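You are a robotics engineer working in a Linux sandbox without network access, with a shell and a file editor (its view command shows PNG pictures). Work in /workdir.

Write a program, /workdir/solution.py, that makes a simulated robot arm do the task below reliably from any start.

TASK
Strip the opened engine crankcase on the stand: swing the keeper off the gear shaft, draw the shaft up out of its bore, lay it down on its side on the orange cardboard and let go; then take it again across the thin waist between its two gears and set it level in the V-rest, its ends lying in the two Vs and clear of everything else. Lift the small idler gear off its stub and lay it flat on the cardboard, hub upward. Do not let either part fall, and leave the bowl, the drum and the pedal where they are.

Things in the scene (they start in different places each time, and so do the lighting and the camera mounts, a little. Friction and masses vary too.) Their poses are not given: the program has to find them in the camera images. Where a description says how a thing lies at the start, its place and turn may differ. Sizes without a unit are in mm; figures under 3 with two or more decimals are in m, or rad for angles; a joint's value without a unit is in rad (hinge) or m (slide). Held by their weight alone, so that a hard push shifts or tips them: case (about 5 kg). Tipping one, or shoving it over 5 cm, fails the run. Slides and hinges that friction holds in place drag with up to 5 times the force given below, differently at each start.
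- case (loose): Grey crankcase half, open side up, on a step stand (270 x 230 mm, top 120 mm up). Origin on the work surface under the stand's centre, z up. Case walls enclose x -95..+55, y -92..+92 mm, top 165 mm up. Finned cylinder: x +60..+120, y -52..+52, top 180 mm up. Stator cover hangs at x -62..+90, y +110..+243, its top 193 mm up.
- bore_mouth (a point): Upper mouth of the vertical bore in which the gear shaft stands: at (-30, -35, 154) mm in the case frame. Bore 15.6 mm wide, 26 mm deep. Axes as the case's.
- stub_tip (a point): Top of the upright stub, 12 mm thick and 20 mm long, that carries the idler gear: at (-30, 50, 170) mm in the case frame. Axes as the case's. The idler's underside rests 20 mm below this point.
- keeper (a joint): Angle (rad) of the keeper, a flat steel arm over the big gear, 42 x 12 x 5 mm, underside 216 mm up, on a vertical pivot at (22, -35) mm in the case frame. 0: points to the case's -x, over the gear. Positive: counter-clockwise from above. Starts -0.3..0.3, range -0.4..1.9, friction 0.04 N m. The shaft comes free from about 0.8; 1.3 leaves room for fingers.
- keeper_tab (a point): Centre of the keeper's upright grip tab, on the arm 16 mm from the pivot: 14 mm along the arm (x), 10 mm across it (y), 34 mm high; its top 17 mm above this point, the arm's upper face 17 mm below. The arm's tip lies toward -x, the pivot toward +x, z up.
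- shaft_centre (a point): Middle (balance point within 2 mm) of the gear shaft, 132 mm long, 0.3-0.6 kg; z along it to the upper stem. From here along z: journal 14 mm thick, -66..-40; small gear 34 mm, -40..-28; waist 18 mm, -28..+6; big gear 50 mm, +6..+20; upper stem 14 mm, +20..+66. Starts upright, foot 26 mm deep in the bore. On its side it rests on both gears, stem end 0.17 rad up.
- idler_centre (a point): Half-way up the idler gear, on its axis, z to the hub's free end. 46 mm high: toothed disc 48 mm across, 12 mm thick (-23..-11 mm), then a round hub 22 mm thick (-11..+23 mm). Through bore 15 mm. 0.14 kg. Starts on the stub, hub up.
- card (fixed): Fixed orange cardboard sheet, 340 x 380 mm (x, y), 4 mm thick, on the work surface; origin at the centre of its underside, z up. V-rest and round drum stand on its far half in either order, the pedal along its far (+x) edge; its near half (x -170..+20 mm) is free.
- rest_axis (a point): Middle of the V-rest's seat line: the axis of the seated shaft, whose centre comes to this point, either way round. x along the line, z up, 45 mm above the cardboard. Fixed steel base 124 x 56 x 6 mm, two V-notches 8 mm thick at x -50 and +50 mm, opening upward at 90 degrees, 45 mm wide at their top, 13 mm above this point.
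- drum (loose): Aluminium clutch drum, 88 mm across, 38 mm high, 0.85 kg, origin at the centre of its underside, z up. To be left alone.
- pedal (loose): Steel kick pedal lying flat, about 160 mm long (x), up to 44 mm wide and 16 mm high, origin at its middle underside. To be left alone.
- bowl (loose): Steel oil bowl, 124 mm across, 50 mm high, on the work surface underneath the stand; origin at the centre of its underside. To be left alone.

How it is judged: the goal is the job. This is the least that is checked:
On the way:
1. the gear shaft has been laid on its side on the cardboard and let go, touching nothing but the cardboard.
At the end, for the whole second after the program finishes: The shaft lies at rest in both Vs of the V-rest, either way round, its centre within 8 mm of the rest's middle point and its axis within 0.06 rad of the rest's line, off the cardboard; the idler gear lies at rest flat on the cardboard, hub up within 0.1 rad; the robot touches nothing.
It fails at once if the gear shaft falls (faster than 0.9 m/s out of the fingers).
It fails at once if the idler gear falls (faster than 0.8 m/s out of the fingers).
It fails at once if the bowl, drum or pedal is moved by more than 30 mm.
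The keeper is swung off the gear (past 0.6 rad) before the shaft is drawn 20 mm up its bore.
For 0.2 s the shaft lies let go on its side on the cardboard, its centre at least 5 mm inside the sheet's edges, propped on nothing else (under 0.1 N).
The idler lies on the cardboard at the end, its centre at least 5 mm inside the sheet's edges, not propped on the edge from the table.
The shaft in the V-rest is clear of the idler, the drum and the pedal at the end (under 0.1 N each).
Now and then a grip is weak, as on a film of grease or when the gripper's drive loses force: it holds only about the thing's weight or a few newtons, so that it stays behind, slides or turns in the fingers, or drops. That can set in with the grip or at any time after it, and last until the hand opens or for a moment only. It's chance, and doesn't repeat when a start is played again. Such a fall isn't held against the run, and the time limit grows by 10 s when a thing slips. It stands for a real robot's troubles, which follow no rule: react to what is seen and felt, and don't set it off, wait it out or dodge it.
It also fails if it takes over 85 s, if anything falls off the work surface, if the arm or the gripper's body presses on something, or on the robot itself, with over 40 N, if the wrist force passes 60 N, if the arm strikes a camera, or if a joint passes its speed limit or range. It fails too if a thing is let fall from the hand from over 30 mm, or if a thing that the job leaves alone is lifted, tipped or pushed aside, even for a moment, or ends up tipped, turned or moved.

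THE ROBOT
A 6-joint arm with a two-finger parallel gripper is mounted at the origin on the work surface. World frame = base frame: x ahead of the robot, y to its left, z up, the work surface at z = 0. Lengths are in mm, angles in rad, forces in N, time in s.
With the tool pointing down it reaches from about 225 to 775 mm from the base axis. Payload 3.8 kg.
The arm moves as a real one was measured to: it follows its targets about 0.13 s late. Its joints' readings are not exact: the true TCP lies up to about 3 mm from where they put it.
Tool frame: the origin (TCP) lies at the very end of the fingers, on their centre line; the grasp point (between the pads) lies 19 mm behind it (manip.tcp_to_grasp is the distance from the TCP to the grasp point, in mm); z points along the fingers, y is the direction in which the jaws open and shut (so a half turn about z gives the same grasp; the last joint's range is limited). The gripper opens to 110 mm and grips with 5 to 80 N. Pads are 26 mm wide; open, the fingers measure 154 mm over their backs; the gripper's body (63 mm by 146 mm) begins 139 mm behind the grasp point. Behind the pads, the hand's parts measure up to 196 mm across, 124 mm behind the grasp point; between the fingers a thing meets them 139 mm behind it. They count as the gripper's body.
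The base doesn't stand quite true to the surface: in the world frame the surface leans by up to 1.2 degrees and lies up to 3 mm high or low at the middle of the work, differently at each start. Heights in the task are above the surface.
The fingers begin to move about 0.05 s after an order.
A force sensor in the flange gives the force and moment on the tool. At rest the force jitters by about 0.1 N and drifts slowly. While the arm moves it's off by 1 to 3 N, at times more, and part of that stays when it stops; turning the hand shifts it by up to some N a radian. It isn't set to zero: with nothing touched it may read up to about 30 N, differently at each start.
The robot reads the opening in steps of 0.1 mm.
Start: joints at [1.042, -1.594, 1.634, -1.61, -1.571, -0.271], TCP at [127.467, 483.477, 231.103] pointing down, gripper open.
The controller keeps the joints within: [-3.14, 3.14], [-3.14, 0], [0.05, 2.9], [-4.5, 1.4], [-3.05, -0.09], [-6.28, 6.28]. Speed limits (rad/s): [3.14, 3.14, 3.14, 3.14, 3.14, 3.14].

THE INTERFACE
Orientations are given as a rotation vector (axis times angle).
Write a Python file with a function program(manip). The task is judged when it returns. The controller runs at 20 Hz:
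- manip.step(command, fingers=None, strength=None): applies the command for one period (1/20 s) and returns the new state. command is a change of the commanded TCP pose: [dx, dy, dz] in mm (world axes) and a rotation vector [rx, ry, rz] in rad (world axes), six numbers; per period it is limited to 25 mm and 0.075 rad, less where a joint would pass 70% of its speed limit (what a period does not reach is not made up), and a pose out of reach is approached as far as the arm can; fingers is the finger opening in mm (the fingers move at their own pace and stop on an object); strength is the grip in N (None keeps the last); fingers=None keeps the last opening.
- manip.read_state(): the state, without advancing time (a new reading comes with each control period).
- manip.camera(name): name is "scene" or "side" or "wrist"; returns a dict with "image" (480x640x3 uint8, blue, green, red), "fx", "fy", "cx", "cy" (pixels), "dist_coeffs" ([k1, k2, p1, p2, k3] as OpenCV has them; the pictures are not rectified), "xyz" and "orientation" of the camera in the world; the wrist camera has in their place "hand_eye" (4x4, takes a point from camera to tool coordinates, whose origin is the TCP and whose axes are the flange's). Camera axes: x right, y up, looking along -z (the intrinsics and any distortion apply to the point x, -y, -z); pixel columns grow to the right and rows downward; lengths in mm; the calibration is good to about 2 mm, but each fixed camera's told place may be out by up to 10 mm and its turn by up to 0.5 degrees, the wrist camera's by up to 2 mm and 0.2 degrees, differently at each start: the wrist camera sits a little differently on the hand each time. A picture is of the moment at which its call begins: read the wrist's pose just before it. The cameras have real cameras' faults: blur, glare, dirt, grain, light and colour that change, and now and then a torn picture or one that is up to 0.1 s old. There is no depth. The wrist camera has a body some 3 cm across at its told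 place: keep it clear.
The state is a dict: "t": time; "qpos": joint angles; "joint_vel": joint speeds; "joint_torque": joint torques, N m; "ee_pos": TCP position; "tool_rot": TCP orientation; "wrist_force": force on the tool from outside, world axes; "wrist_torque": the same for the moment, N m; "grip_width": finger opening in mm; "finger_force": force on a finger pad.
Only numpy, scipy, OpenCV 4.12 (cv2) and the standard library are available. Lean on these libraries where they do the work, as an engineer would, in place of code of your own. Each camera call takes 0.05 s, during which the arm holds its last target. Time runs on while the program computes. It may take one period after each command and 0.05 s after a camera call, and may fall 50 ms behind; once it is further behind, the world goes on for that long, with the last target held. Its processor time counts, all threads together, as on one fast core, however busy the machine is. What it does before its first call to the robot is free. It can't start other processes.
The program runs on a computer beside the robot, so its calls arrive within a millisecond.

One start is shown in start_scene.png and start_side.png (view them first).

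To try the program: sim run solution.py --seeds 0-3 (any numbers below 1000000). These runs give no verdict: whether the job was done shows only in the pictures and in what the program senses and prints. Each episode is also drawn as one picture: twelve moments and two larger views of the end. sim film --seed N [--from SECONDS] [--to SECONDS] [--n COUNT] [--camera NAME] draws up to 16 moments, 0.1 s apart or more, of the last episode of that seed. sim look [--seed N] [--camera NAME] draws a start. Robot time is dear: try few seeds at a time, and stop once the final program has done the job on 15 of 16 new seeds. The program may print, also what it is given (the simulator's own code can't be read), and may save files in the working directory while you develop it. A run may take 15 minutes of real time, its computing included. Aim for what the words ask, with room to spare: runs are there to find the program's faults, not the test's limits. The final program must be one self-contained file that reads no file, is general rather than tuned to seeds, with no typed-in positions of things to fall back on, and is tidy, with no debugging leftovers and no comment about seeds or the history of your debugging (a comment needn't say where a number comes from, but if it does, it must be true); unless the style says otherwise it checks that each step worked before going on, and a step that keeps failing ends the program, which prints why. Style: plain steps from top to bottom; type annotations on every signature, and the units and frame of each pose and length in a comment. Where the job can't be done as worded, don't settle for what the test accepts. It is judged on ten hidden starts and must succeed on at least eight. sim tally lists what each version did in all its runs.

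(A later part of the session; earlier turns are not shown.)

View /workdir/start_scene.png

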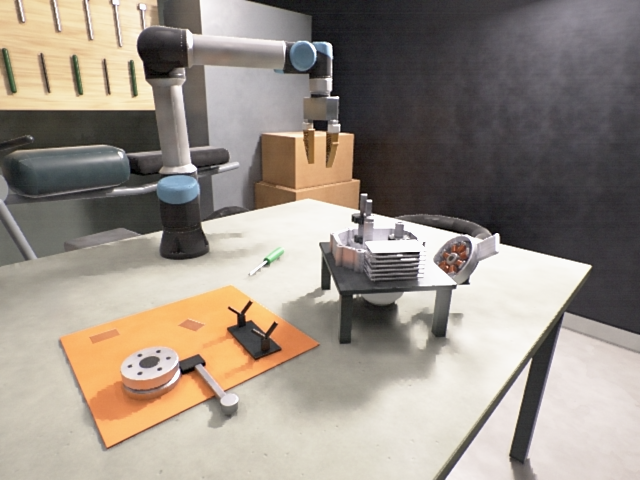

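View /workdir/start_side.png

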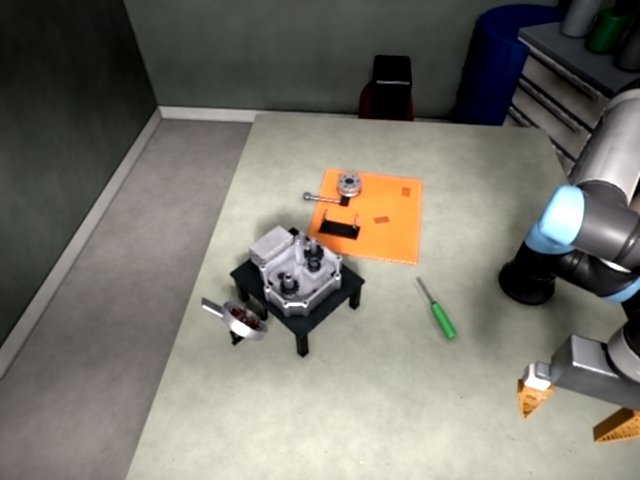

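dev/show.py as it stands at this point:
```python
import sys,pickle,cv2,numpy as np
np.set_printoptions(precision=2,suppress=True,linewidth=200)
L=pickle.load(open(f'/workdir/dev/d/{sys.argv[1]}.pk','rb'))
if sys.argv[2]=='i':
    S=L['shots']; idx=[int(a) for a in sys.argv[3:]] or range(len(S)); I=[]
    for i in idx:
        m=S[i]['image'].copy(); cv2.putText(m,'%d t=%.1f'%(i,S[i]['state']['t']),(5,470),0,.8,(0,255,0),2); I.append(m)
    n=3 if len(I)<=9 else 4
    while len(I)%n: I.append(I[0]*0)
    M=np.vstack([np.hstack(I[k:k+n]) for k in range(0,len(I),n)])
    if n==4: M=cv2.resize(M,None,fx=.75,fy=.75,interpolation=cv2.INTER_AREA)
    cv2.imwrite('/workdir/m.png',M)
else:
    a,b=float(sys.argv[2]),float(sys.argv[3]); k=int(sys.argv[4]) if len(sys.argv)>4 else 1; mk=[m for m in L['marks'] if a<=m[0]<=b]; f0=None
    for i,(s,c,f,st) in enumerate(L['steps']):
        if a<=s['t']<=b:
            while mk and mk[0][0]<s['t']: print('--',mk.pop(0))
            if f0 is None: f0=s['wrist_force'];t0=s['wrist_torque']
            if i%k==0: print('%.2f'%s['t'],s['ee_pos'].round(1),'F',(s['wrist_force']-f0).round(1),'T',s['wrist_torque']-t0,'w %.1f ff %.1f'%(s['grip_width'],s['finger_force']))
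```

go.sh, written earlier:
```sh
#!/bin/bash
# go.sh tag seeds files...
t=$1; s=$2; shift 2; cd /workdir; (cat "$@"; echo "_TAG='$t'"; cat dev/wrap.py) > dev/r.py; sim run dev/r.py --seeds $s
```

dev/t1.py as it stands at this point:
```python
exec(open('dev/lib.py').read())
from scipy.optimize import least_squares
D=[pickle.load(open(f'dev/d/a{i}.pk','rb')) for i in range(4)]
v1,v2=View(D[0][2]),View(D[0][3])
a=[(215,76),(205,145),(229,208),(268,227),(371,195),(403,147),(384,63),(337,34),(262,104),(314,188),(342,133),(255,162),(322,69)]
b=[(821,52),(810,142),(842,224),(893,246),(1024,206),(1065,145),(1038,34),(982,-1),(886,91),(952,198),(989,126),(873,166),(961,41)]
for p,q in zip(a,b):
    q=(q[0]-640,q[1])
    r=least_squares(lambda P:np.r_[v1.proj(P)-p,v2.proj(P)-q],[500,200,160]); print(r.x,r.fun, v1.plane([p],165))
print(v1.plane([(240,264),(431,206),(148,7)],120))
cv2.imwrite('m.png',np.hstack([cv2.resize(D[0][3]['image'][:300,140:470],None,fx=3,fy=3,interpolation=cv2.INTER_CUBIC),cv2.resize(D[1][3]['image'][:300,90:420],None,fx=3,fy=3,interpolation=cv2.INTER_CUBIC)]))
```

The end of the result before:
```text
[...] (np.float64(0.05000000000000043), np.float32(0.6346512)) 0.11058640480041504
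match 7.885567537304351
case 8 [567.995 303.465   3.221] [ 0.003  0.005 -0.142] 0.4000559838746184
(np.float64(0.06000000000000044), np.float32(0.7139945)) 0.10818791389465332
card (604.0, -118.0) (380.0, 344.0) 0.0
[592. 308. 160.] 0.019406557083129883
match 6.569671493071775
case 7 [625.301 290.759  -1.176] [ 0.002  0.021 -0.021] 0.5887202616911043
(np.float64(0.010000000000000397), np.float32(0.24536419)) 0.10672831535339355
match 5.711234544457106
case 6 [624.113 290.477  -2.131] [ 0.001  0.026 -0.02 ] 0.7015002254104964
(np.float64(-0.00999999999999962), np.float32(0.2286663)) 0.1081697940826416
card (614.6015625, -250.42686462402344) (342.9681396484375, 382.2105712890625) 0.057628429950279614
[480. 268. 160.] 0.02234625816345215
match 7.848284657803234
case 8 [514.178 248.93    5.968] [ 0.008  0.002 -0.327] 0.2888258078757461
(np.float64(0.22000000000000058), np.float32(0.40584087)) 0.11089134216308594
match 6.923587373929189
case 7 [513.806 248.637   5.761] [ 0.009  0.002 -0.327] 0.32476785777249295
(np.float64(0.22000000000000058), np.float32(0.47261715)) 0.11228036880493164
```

```bash
cd /workdir; dev/go.sh b 0 dev/base.py dev/p2.py
```

```text
seed 0: ran (32.87 s, 0.17 s of it while the program computed)
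  peaks (forces smoothed over 0.04 s; joint_speed as a share of its limit): {'wrist_N': 7.8, 'joint_speed': 0.44}
  printed:
    0.1 card (614.6015625, -250.42686462402344) (342.9681396484375, 382.2105712890625) 0.057628429950279614
    0.1 [480. 268. 160.]
    3.2 match 7.887010816125855
    3.3 case 8 [514.056 246.909   5.815] [ 0.009  0.003 -0.327] 0.3977708436268503
    5.1 case 8 [513.426 248.284   6.129] [ 0.008 -0.002 -0.327] 0.3236598907301443
    5.1 case 16 [513.47 248.63   6.31] [ 0.012 -0.    -0.327] 2.591112370180405
    5.2 keeper (np.float64(0.2400000000000006), np.float32(0.42490673)) 0.20000000000000057 0.36917448
    10.5 off [0.109 0.279 0.   ]
    11.8 keeper (np.float64(0.4500000000000008), np.float32(0.14235544))
    25.4 True
    25.7 touch [ 532.547 -305.216   33.633]
    log b_434
seed 0 drawn, picture: /workdir/pics/film_7_0.png
1 run
```

```bash
cd /workdir; python3 dev/show.py b_434 i; python3 dev/show.py b_434 6.5 11.2 2;  python3 dev/show.py b_434 14 27 3
```

View /workdir/m.png

View /workdir/pics/film_7_0.png

```text
6.53 [506.7 207.5 255.5] F [0. 0. 0.] T [0. 0. 0.] w 30.0 ff 0.0
6.62 [506.6 207.6 247. ] F [-0.1  1.   0.4] T [-0.01  0.    0.  ] w 30.0 ff 0.0
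6.72 [506.6 207.7 240.3] F [ 0.9  0.9 -0. ] T [ 0.02 -0.01 -0.01] w 30.0 ff 0.0
6.83 [506.6 207.7 236.9] F [ 0.5  0.9 -0.1] T [ 0.03  0.01 -0.  ] w 30.0 ff 0.0
6.92 [506.6 207.7 236. ] F [0.1 1.5 0.4] T [ 0.03 -0.   -0.01] w 30.0 ff 0.0
7.03 [506.6 207.7 235.9] F [0.2 1.1 0.3] T [ 0.02  0.01 -0.01] w 30.0 ff 0.0
-- (7.075, 'grip tab')
7.12 [506.6 207.7 235.9] F [0.  1.  0.4] T [ 0.03 -0.   -0.01] w 30.0 ff 0.0
7.22 [506.7 208.  235.8] F [ 2.1  9.1 -0. ] T [ 2.66 -0.54  0.08] w 8.1 ff 21.3
7.33 [506.7 208.2 235.8] F [ 1.6  5.  -0.2] T [ 1.28 -0.31  0.07] w 8.1 ff 20.0
7.42 [506.7 208.2 235.9] F [ 1.4  4.9 -0.5] T [ 1.28 -0.31  0.06] w 8.1 ff 20.0
7.53 [506.7 208.2 235.9] F [ 1.5  4.8 -0.4] T [ 1.26 -0.3   0.09] w 8.1 ff 20.0
7.62 [506.7 208.2 235.8] F [ 1.5  4.9 -0.5] T [ 1.28 -0.3   0.08] w 8.1 ff 20.0
7.72 [506.7 208.2 235.8] F [ 1.4  4.8 -0.3] T [ 1.28 -0.33  0.1 ] w 8.1 ff 20.0
7.83 [506.7 208.2 235.9] F [ 1.5  4.8 -0.4] T [ 1.28 -0.31  0.07] w 8.1 ff 20.0
-- (7.925, 'swing')
7.97 [506.7 208.2 235.9] F [ 1.5  4.8 -0.4] T [ 1.29 -0.31  0.07] w 8.1 ff 20.0
8.07 [506.7 208.2 235.9] F [ 1.8  5.2 -0.4] T [ 1.28 -0.32  0.07] w 8.1 ff 20.0
8.18 [506.7 208.1 235.9] F [ 1.7  5.6 -0.4] T [ 1.43 -0.43  0.04] w 8.0 ff 20.0
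8.28 [506.7 208.  235.9] F [ 2.4  7.1 -0.5] T [ 1.97 -0.67  0.01] w 8.0 ff 20.0
8.38 [506.7 207.6 235.9] F [ 2.   6.2 -0.9] T [ 1.84 -0.65 -0.02] w 7.9 ff 20.0
8.47 [506.6 206.9 235.8] F [ 2.   6.2 -0.2] T [ 1.67 -0.57 -0.01] w 7.9 ff 20.0
8.57 [506.7 206.  235.8] F [ 1.8  5.8 -1. ] T [ 1.46 -0.46 -0.03] w 7.9 ff 20.0
8.68 [506.8 205.  235.8] F [ 2.   5.2 -0.6] T [ 1.19 -0.43 -0.05] w 7.9 ff 20.0
8.78 [506.9 203.8 235.8] F [ 2.9  5.1 -0.2] T [ 0.95 -0.42 -0.07] w 7.9 ff 20.0
8.88 [507.2 202.5 235.8] F [ 1.2  4.9 -1.1] T [ 0.7  -0.39 -0.1 ] w 7.9 ff 20.0
8.97 [507.5 201.2 235.8] F [1.6 3.5 0.6] T [ 0.45 -0.44 -0.11] w 7.9 ff 20.0
9.07 [508.  199.9 235.8] F [1.2 3.7 0.2] T [ 0.26 -0.45 -0.12] w 7.9 ff 20.0
9.18 [508.6 198.6 235.8] F [1.3 4.1 0.1] T [ 0.09 -0.5  -0.14] w 8.0 ff 20.0
9.28 [509.3 197.3 235.7] F [1.5 4.2 0.3] T [-0.07 -0.6  -0.14] w 8.0 ff 20.0
9.38 [510.1 196.2 235.7] F [ 1.2  3.9 -0.4] T [-0.18 -0.67 -0.15] w 8.0 ff 20.0
9.47 [511.  195.1 235.7] F [ 1.8  3.  -0.3] T [-0.39 -0.77 -0.18] w 8.0 ff 20.0
9.57 [511.9 194.1 235.7] F [ 1.5  3.8 -0.7] T [-0.46 -0.86 -0.2 ] w 8.1 ff 20.0
9.68 [512.8 193.3 235.7] F [ 1.9  2.8 -0.1] T [-0.58 -0.98 -0.19] w 8.1 ff 20.0
9.78 [513.7 192.6 235.7] F [ 1.5  3.3 -1. ] T [-0.71 -1.09 -0.19] w 8.1 ff 20.0
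9.88 [514.5 192.  235.7] F [ 1.2  3.2 -0.9] T [-0.82 -1.16 -0.2 ] w 8.1 ff 20.0
9.97 [515.1 191.6 235.7] F [ 0.8  3.  -1.3] T [-0.92 -1.28 -0.24] w 8.1 ff 20.0
10.07 [515.7 191.3 235.7] F [ 1.8  3.7 -1.5] T [-0.96 -1.37 -0.21] w 8.2 ff 20.0
10.18 [516.  191.1 235.7] F [ 2.1  3.2 -1.5] T [-0.97 -1.43 -0.22] w 8.2 ff 20.0
10.28 [516.2 191.  235.7] F [ 1.9  2.3 -1.5] T [-1.02 -1.45 -0.22] w 8.2 ff 20.0
10.38 [516.3 191.  235.7] F [ 2.1  2.7 -1.3] T [-1.   -1.44 -0.24] w 8.2 ff 20.0
10.47 [516.3 191.  235.7] F [ 2.1  2.7 -1.4] T [-1.   -1.48 -0.22] w 8.2 ff 20.0
-- (10.475, 'off [0.109 0.279 0.   ]')
-- (10.475, 'open')
10.62 [515.9 191.2 235.6] F [-3.3  6.5  0.5] T [ 0.23  0.29 -0.01] w 17.4 ff 0.0
10.72 [515.7 191.5 235.6] F [-3.1  6.1  0.5] T [ 0.16  0.24 -0.01] w 28.5 ff 0.0
10.82 [515.7 191.5 235.6] F [-3.   6.1  0.6] T [ 0.16  0.23 -0.01] w 29.8 ff 0.0
10.93 [515.7 191.6 235.7] F [-3.1  6.3  0.5] T [0.15 0.23 0.01] w 30.0 ff 0.0
11.03 [515.6 191.6 236.1] F [-3.   6.1 -0.2] T [ 0.15  0.22 -0.  ] w 30.0 ff 0.0
11.12 [515.5 191.5 241.5] F [-3.6  6.  -1. ] T [0.17 0.24 0.  ] w 30.0 ff 0.0
14.12 [476.9 209.8 238.3] F [0.6 0.6 0.1] T [ 0.03 -0.01  0.  ] w 36.0 ff 0.0
14.28 [476.9 209.8 236.2] F [0.4 0.1 0.7] T [-0.05 -0.01 -0.01] w 36.0 ff 0.0
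-- (14.375, 'grip stem')
14.47 [476.9 209.8 236. ] F [0.4 0.  0.8] T [-0.04 -0.02 -0.01] w 36.0 ff 0.0
14.62 [477.1 209.9 236. ] F [ 3.9  0.6 -2.2] T [ 0.78 -0.97  0.77] w 10.0 ff 79.9
14.78 [477.2 209.9 236. ] F [ 4.1  0.9 -2. ] T [ 0.74 -0.94  0.75] w 10.0 ff 79.9
14.93 [477.2 209.9 236. ] F [ 4.1  0.9 -2. ] T [ 0.73 -0.97  0.77] w 10.0 ff 79.9
15.07 [477.2 210.  236. ] F [ 4.   0.9 -1.9] T [ 0.73 -0.98  0.76] w 10.0 ff 79.9
15.22 [477.2 209.9 236. ] F [ 3.9  1.  -1.7] T [ 0.73 -0.97  0.77] w 10.0 ff 79.9
-- (15.275, 'draw')
15.43 [477.1 210.  236.2] F [ 4.7  0.9 -6.2] T [ 1.61 -0.9   0.87] w 10.0 ff 79.9
15.57 [477.  210.  239.6] F [ 4.6  0.3 -6. ] T [ 1.59 -0.91  0.86] w 10.0 ff 79.9
15.72 [477.  210.  246.9] F [ 4.8  1.1 -6. ] T [ 1.51 -0.79  0.76] w 10.0 ff 79.9
15.88 [477.  210.  256.9] F [ 3.8  1.  -6.1] T [ 1.45 -0.67  0.65] w 10.0 ff 79.9
16.02 [476.7 209.9 268.1] F [ 1.  -0.7 -5.2] T [ 1.11  0.33 -0.02] w 10.0 ff 79.9
16.18 [476.7 210.  279.4] F [ 0.7  0.1 -5.1] T [1.14 0.31 0.02] w 10.0 ff 79.9
16.32 [476.7 210.  289.4] F [ 0.3  0.2 -4.7] T [ 1.12  0.32 -0.  ] w 10.0 ff 79.9
16.48 [476.7 210.  296.6] F [ 1.1  0.7 -5. ] T [1.11 0.32 0.03] w 10.0 ff 79.9
16.62 [476.7 210.  299.9] F [ 0.4  0.5 -5.2] T [ 1.1   0.34 -0.01] w 10.0 ff 79.9
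16.77 [476.7 210.  300.4] F [ 0.3  0.6 -5.5] T [1.15 0.33 0.01] w 10.0 ff 79.9
-- (16.875, 'carry')
16.98 [476.7 209.7 300.4] F [ 0.2  0.7 -5.6] T [1.22 0.35 0.01] w 10.0 ff 79.9
17.12 [477.1 205.6 300.3] F [ 0.1  1.4 -4.1] T [1.28 0.33 0.04] w 10.0 ff 79.9
17.27 [478.5 193.5 300.4] F [ 1.2  0.9 -4.8] T [1.26 0.29 0.04] w 10.0 ff 79.9
17.43 [480.7 173.8 300.4] F [-0.2  1.3 -5.9] T [1.27 0.29 0.02] w 10.0 ff 79.9
17.57 [483.6 147.3 300.4] F [ 0.1  2.1 -6.2] T [1.26 0.24 0.02] w 10.0 ff 79.9
17.73 [487.1 115.2 300.4] F [-0.7  0.9 -5.5] T [1.26 0.21 0.01] w 10.0 ff 79.9
17.88 [491.1  78.7 300.3] F [ 1.3  1.8 -5.9] T [1.27 0.15 0.01] w 10.0 ff 79.9
18.02 [495.5  38.8 300.3] F [-0.2  0.6 -5.7] T [1.25 0.08 0.02] w 10.0 ff 79.9
18.18 [500.1  -3.5 300.2] F [ 0.2  0.1 -6.1] T [1.26 0.02 0.  ] w 10.0 ff 79.9
18.32 [504.8 -47.1 300.2] F [ 1.6  0.9 -3.7] T [ 1.22 -0.05  0.  ] w 10.0 ff 79.9
18.48 [509.4 -90.8 300.1] F [ 1.3  0.8 -6.1] T [ 1.27 -0.12  0.02] w 10.0 ff 79.9
18.62 [ 514.  -133.6  300.1] F [ 0.3  2.6 -6.1] T [ 1.25 -0.18  0.03] w 10.0 ff 79.9
18.77 [ 518.3 -174.4  300. ] F [ 1.5  0.3 -4. ] T [ 1.24 -0.24  0.  ] w 10.0 ff 79.9
18.93 [ 522.3 -212.2  300.1] F [ 2.1  0.4 -5.2] T [ 1.22 -0.3   0.02] w 10.0 ff 79.9
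19.07 [ 525.8 -245.8  300.1] F [ 0.3 -0.1 -6. ] T [ 1.21 -0.37  0.01] w 10.0 ff 79.9
19.23 [ 528.7 -274.2  300. ] F [ 0.7  0.5 -4.3] T [ 1.19 -0.4   0.  ] w 10.0 ff 79.9
19.38 [ 531.  -296.2  300. ] F [ 1.1 -0.1 -6.1] T [ 1.2  -0.45  0.01] w 10.0 ff 79.9
19.52 [ 532.5 -310.7  300. ] F [ 1.5 -0.4 -5. ] T [ 1.18 -0.48  0.01] w 10.0 ff 79.9
19.68 [ 533.1 -316.9  299.5] F [ 1.   0.4 -4. ] T [ 1.07 -0.46 -0.01] w 10.0 ff 79.9
19.82 [ 533.5 -317.9  288.3] F [ 0.9  0.1 -3.7] T [ 1.05 -0.47 -0.01] w 10.0 ff 79.9
19.98 [ 533.7 -318.   258.9] F [ 1.6 -0.6 -3.9] T [ 1.15 -0.46 -0.02] w 10.0 ff 79.9
20.12 [ 533.7 -318.   220.2] F [ 1.8 -0.4 -4.6] T [ 1.31 -0.45  0.  ] w 10.0 ff 79.9
20.27 [ 533.4 -317.9  183.6] F [ 2.  -0.5 -6.3] T [ 1.48 -0.47  0.02] w 10.0 ff 79.9
20.43 [ 533.  -317.7  160.6] F [ 1.8  0.7 -7.3] T [ 1.6  -0.46  0.01] w 10.0 ff 79.9
20.57 [ 533.1 -317.8  155.5] F [ 1.7  0.6 -5.1] T [ 1.35 -0.44 -0.  ] w 10.0 ff 79.9
-- (20.725, 'turn')
20.77 [ 533.1 -317.8  155.2] F [ 1.6  0.8 -4.9] T [ 1.3  -0.46  0.  ] w 10.0 ff 79.9
20.93 [ 533.2 -317.4  153.6] F [ 0.7  1.  -5.8] T [ 1.27 -0.46 -0.01] w 10.0 ff 79.9
21.07 [ 533.2 -316.5  147.6] F [ 2.2  1.2 -4.4] T [ 1.   -0.49  0.  ] w 10.0 ff 79.9
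21.23 [ 533.2 -315.   137.5] F [ 2.5  1.2 -3.4] T [ 0.57 -0.51 -0.01] w 10.0 ff 79.9
21.38 [ 533.  -312.6  124.2] F [ 1.   2.4 -3.2] T [-0.1  -0.58 -0.  ] w 10.0 ff 79.9
21.52 [ 532.7 -309.5  109.4] F [-0.1  3.1 -2. ] T [-0.91 -0.63 -0.02] w 10.0 ff 79.9
21.68 [ 532.3 -306.    94.3] F [ 0.8  2.8 -1. ] T [-1.83 -0.71 -0.04] w 10.0 ff 80.0
21.82 [ 532.1 -302.5   79.9] F [ 2.3  2.1 -0.5] T [-2.8  -0.75 -0.03] w 10.0 ff 80.0
21.98 [ 531.9 -299.4   67.2] F [0.7 1.6 1.4] T [-3.67 -0.82 -0.05] w 10.0 ff 80.0
22.12 [ 531.7 -296.9   56.7] F [1.6 1.  1.2] T [-4.37 -0.88 -0.06] w 10.0 ff 80.0
22.27 [ 531.7 -295.1   49.1] F [1.1 1.4 1.6] T [-4.89 -0.9  -0.07] w 10.0 ff 80.0
22.43 [ 531.6 -294.3   45. ] F [1.8 1.6 1.5] T [-5.18 -0.92 -0.07] w 10.0 ff 80.0
22.57 [ 531.7 -294.    44.3] F [1.4 1.6 2.2] T [-5.11 -0.91 -0.07] w 10.0 ff 80.0
-- (22.725, 'down')
22.77 [ 531.8 -293.8   44.4] F [1.5 1.3 1.8] T [-5.11 -0.91 -0.09] w 10.0 ff 80.0
22.93 [ 531.8 -293.8   44.4] F [1.6 1.7 2.2] T [-5.1  -0.92 -0.08] w 10.0 ff 80.0
23.07 [ 531.8 -293.8   44.5] F [1.6 1.4 2.2] T [-5.11 -0.91 -0.09] w 10.0 ff 80.0
23.23 [ 531.8 -293.9   44. ] F [0.8 2.2 2.4] T [-5.07 -0.9  -0.07] w 10.0 ff 80.0
23.38 [ 531.8 -293.8   42.3] F [1.3 1.9 2.2] T [-5.09 -0.89 -0.07] w 10.0 ff 80.0
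23.52 [ 531.8 -293.8   40.5] F [1.4 1.9 2.2] T [-5.09 -0.91 -0.09] w 10.0 ff 80.0
23.68 [ 531.8 -293.8   38.7] F [0.5 1.1 2.5] T [-5.09 -0.89 -0.07] w 10.0 ff 80.0
23.82 [ 531.8 -293.8   36.9] F [1.9 1.6 2.3] T [-5.1  -0.92 -0.07] w 10.0 ff 80.0
23.98 [ 531.8 -293.8   35.1] F [1.2 1.5 1.7] T [-5.1  -0.89 -0.06] w 10.0 ff 80.0
24.12 [ 531.8 -293.8   33.3] F [1.8 1.6 1.9] T [-5.11 -0.92 -0.08] w 10.0 ff 80.0
24.27 [ 531.8 -293.8   31.5] F [1.9 1.4 2.3] T [-5.08 -0.92 -0.09] w 10.0 ff 80.0
24.43 [ 531.8 -293.8   29.7] F [1.4 1.1 3. ] T [-5.08 -0.92 -0.07] w 10.0 ff 80.0
24.57 [ 531.8 -293.8   27.9] F [1.6 2.1 2.4] T [-5.08 -0.93 -0.06] w 10.0 ff 80.0
24.73 [ 531.8 -293.8   26.1] F [0.1 2.  2.5] T [-5.08 -0.9  -0.05] w 10.0 ff 80.0
24.88 [ 531.8 -293.8   24.3] F [0.9 1.8 2.3] T [-5.1  -0.88 -0.07] w 10.0 ff 80.0
25.02 [ 531.8 -293.8   22.5] F [1.7 1.2 1.9] T [-5.12 -0.91 -0.09] w 10.0 ff 80.0
25.18 [ 531.8 -293.8   20.7] F [1.2 1.4 2. ] T [-5.1  -0.9  -0.08] w 10.0 ff 80.0
25.32 [ 531.8 -293.8   19. ] F [0.9 1.7 4. ] T [-4.76 -0.87 -0.05] w 10.0 ff 80.0
-- (25.425, 'True')
25.48 [ 531.9 -293.8   18.1] F [1.4 1.2 7.5] T [-3.92 -0.76 -0.01] w 10.0 ff 79.9
25.62 [ 531.9 -293.7   18.5] F [1.3 1.9 5.4] T [-4.23 -0.82 -0.06] w 10.0 ff 79.9
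-- (25.725, 'touch [ 532.547 -305.216   33.633]')
-- (25.775, 'release')
25.82 [ 531.9 -293.7   18.5] F [1.3 1.8 5.2] T [-4.31 -0.9  -0.11] w 10.0 ff 79.9
25.98 [ 532.  -293.7   18.7] F [1.2 1.4 8.4] T [-3.73 -0.84 -0.07] w 37.2 ff 0.0
26.12 [ 532.  -293.7   18.8] F [1.5 1.4 8.3] T [-3.72 -0.83 -0.09] w 39.9 ff 0.0
26.27 [ 531.9 -293.7   18.8] F [1.3 1.2 8.4] T [-3.72 -0.83 -0.09] w 40.0 ff 0.0
26.48 [ 532.  -293.7   18.8] F [1.3 1.2 8.1] T [-3.76 -0.84 -0.07] w 40.0 ff 0.0
26.62 [ 531.8 -293.5   24.6] F [0.6 1.7 6.1] T [-3.87 -0.8  -0.08] w 40.0 ff 0.0
26.77 [ 532.  -293.7   44.5] F [0.7 1.  7.3] T [-3.73 -0.82 -0.08] w 40.0 ff 0.0
26.93 [ 532.1 -294.    63.4] F [1.  2.2 8.4] T [-3.63 -0.82 -0.1 ] w 40.0 ff 0.0
```

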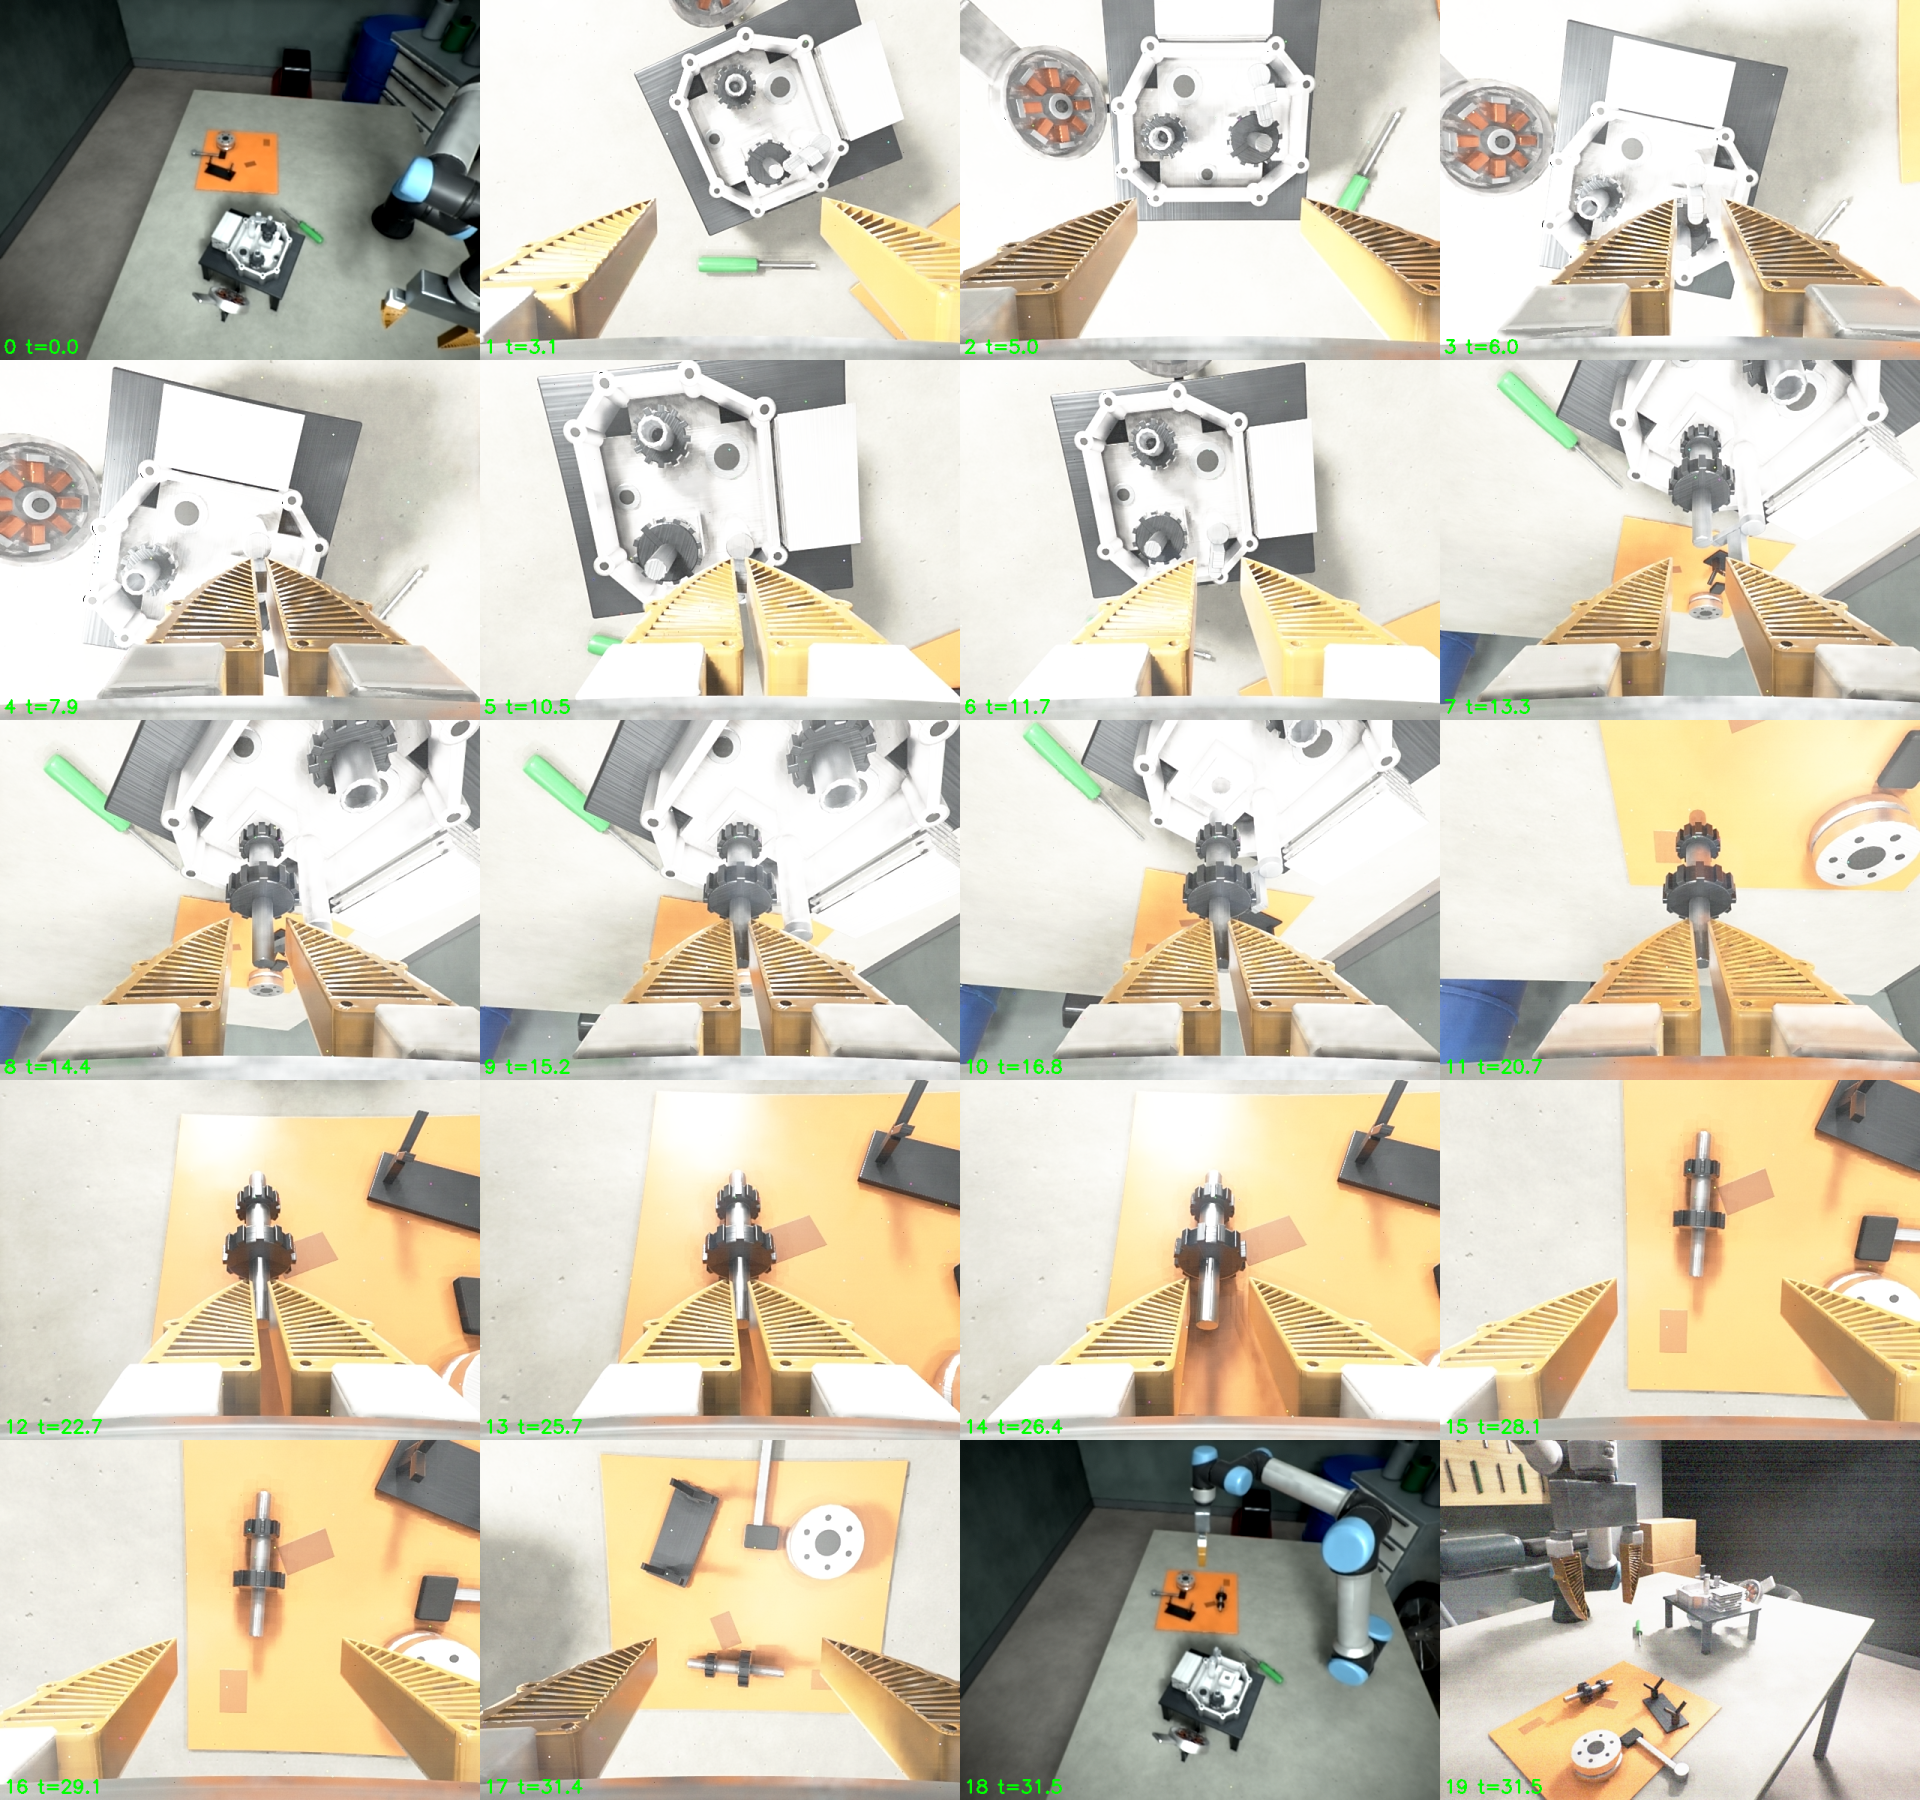

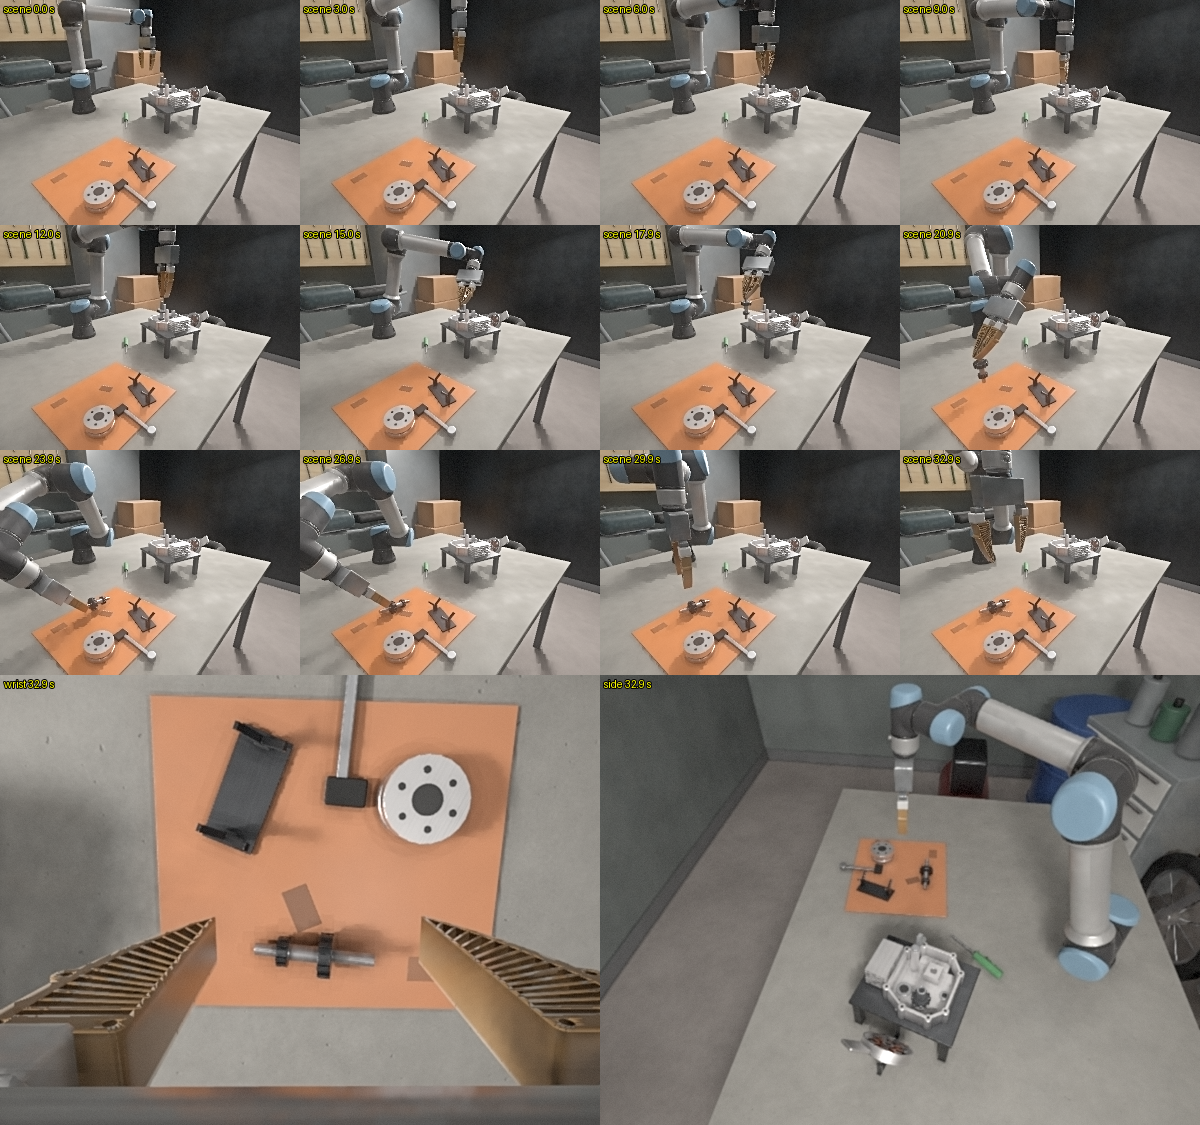

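```bash
cd /workdir; cat > dev/fit.py <<'E'
from scipy.optimize import minimize
def cylinder(radius, low, high):
    angles = np.arange(16) * np.pi / 8
    return np.array([(radius * np.cos(a), radius * np.sin(a), z) for a in angles for z in (low, high)])
def box(xs, ys, zs):
    return np.array([(x, y, z) for x in xs for y in ys for z in zs], float)
STEEL, DARK = (255,0), (255,255)
SHAFT = [(cylinder(7, -66, -40), STEEL), (cylinder(16.5, -40, -28), DARK), (cylinder(9, -28, 6), STEEL), (cylinder(24.5, 6, 20), DARK), (cylinder(7, 20, 66), STEEL)]
IDLER = [(cylinder(23, -23, -11), DARK), (cylinder(11, -11, 23), STEEL)]
REST = [(box((-62, 62), (-28, 28), (-45, -39)), DARK)]
for x in (-50, 50):
    REST.append((box((x - 4, x + 4), (-6, 6), (-39, -12)), DARK))
    for s in (-1, 1):
        REST.append((np.array([(x + dx, s * y, z) for dx in (-4, 4) for y, z in [(0, -10), (22.5, 13), (26, 9.5), (3.5, -13.5)]]), DARK))

def features(image):
    red = np.log(image[..., 2].astype(np.float32) + 12)
    return np.dstack([-orange(image), -red])

def render(model, pose, project, eye, shape):
    m = pose.as_matrix()
    canvas = np.zeros((*shape, 2), np.uint8)
    solids = [(v @ m[:3, :3].T + m[:3, 3], paint) for v, paint in model]
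    for points, paint in sorted(solids, key=lambda s: -np.linalg.norm(s[0].mean(0) - eye)):
        cv2.fillConvexPoly(canvas, cv2.convexHull(np.round(project(points) * 16).astype(np.int32)), paint, cv2.LINE_8, 4)
    return canvas

def likeness(canvas, seen):
    drawn = canvas.reshape(-1,2).astype(np.float32) ; 
    return drawn

def fit(model, view, place, x0, steps):
    # 2x oversampled crop
    pixels = view.project(place(x0).apply(np.vstack([v for v, _ in model])))
    low = np.maximum(pixels.min(0) - 20, 0).astype(int); high = np.minimum(pixels.max(0) + 20, (640, 480)).astype(int)
    seen = features(view.image[low[1]:high[1], low[0]:high[0]])
    h,w = seen.shape[:2]
    def score(x):
        canvas = render(model, place(x), lambda p: (view.project(p) - low) * 2 + 0.5, view.origin, (2*h,2*w))
        canvas = cv2.resize(canvas, (w,h), interpolation=cv2.INTER_AREA)
        near = cv2.dilate((canvas[..., 0] > 0).astype(np.uint8), np.ones((15, 15))) > 0
        a, b = canvas[near].astype(np.float32), seen[near]
        a -= a.mean(0); b = b - b.mean(0)
        return (a * b).mean(0) / (a.std(0) + 1) / np.hypot(b.std(0), 0.05)
    r = minimize(lambda x: -score(x).sum(), x0, method="Nelder-Mead", options=dict(initial_simplex=np.vstack([x0, x0 + np.diag(steps)]), xatol=0.2, fatol=1e-3, maxfev=200))
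    return r.x, score(r.x), r.nfev

def search(model, view, tilt, centre, half, yaws):
    step=2.0
    plan, grid = view.plan(at(*centre), half, step)
    seen = features(plan)
    radius = int(np.abs(np.vstack([v for v,_ in model])).max()/step)+8
    out=[]
    for yaw in yaws:
        canvas = render(model, at(yaw=yaw) * tilt, lambda p: p[:, :2] / step + radius, np.array([0, 0, 1000]), (2*radius+1,)*2).astype(np.float32)
        near = cv2.dilate((canvas[..., 0] > 0).astype(np.float32), np.ones((9, 9))); near /= near.sum()
        total = 0
        for c in range(2):
            a = canvas[..., c] - (canvas[..., c] * near).sum(); a *= near / np.sqrt((a * a * near).sum())
            b = seen[..., c]
            mean = cv2.filter2D(b, -1, near)
            total = total + cv2.filter2D(b, -1, a) / np.sqrt(np.abs(cv2.filter2D(b * b, -1, near) - mean * mean) + 0.05 ** 2)
        out.append((total.max(), *grid.reshape(-1, 3)[total.argmax()], yaw))
    return np.array(sorted(out, reverse=True))
E
cat > dev/t5.py <<'E'
exec(open('dev/base.py').read()+open('dev/fit.py').read())
import pickle,time
np.set_printoptions(precision=3,suppress=True)
def V(c): return View(c,Pose.from_components(c['state']['ee_pos'],Rotation.from_rotvec(c['state']['tool_rot'])))
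S=pickle.load(open('dev/d/b_434.pk','rb'))['shots']
A=[pickle.load(open(f'dev/d/a{i}.pk','rb')) for i in range(4)]
LY=Pose.from_rotation(Rotation.from_rotvec([0,np.pi/2-.17,0]))
out=[]
def go(c,model,tilt,centre,yaws):
    v=V(c);t=time.time(); r=search(model,v,tilt,centre,200,yaws); t1=time.time()-t
    place=lambda x: at(x[0],x[1],x[2],x[3]/60)*tilt
    x,s,n=fit(model,v,place,r[0,1:]*[1,1,1,60],[3,3,5,4]); print(r[0],x/[1,1,1,60],s,n,t1,time.time()-t)
    im=cv2.resize(v.image,None,fx=3,fy=3,interpolation=cv2.INTER_CUBIC)
    for P,_ in model: cv2.polylines(im,[cv2.convexHull(np.round(v.project(place(x).apply(P))*3+1).astype(np.int32))],True,(0,255,0))
    out.append(cv2.getRectSubPix(im,(600,600),tuple(v.project(place(x).translation)*3)))
for k in (15,16,17): go(S[k],SHAFT,LY,(530,-250,25),np.arange(36)*np.pi/18)
go(S[17],REST,at(z=40),(650,-200,9),np.arange(18)*np.pi/18)
go(A[0][2],REST,at(z=40),(600,-100,9),np.arange(18)*np.pi/18)
go(S[18],REST,at(z=40),(650,-200,9),np.arange(18)*np.pi/18)
cv2.imwrite('m.png',np.vstack([np.hstack(out[:3]),np.hstack(out[3:])]))
E
python3 dev/t5.py
```

View /workdir/m.png

```text
[   1.439  526.    -256.      25.       4.712] [ 526.591 -255.646   17.405    4.714] [0.801 0.74 ] 89 0.38586974143981934 0.5496385097503662
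[   1.441  526.    -256.      25.       4.712] [ 526.565 -255.463   15.84     4.714] [0.803 0.741] 80 0.3708362579345703 0.5137884616851807
[   1.379  522.    -254.      25.       4.712] [ 522.568 -252.113   23.125    4.72 ] [0.774 0.728] 61 0.3592841625213623 0.43015527725219727
[   1.681  694.    -172.       9.       2.793] [ 694.873 -171.61     5.164    2.804] [0.905 0.845] 86 0.1792304515838623 0.35262608528137207
[  1.654 610.    -26.      9.      2.967] [609.326 -27.509   7.963   3.033] [0.894 0.845] 89 0.18780922889709473 0.34348177909851074
[   1.239  690.    -160.       9.       2.793] [ 681.714 -158.085   10.436    2.898] [0.514 0.819] 55 0.19379901885986328 0.23618817329406738
```

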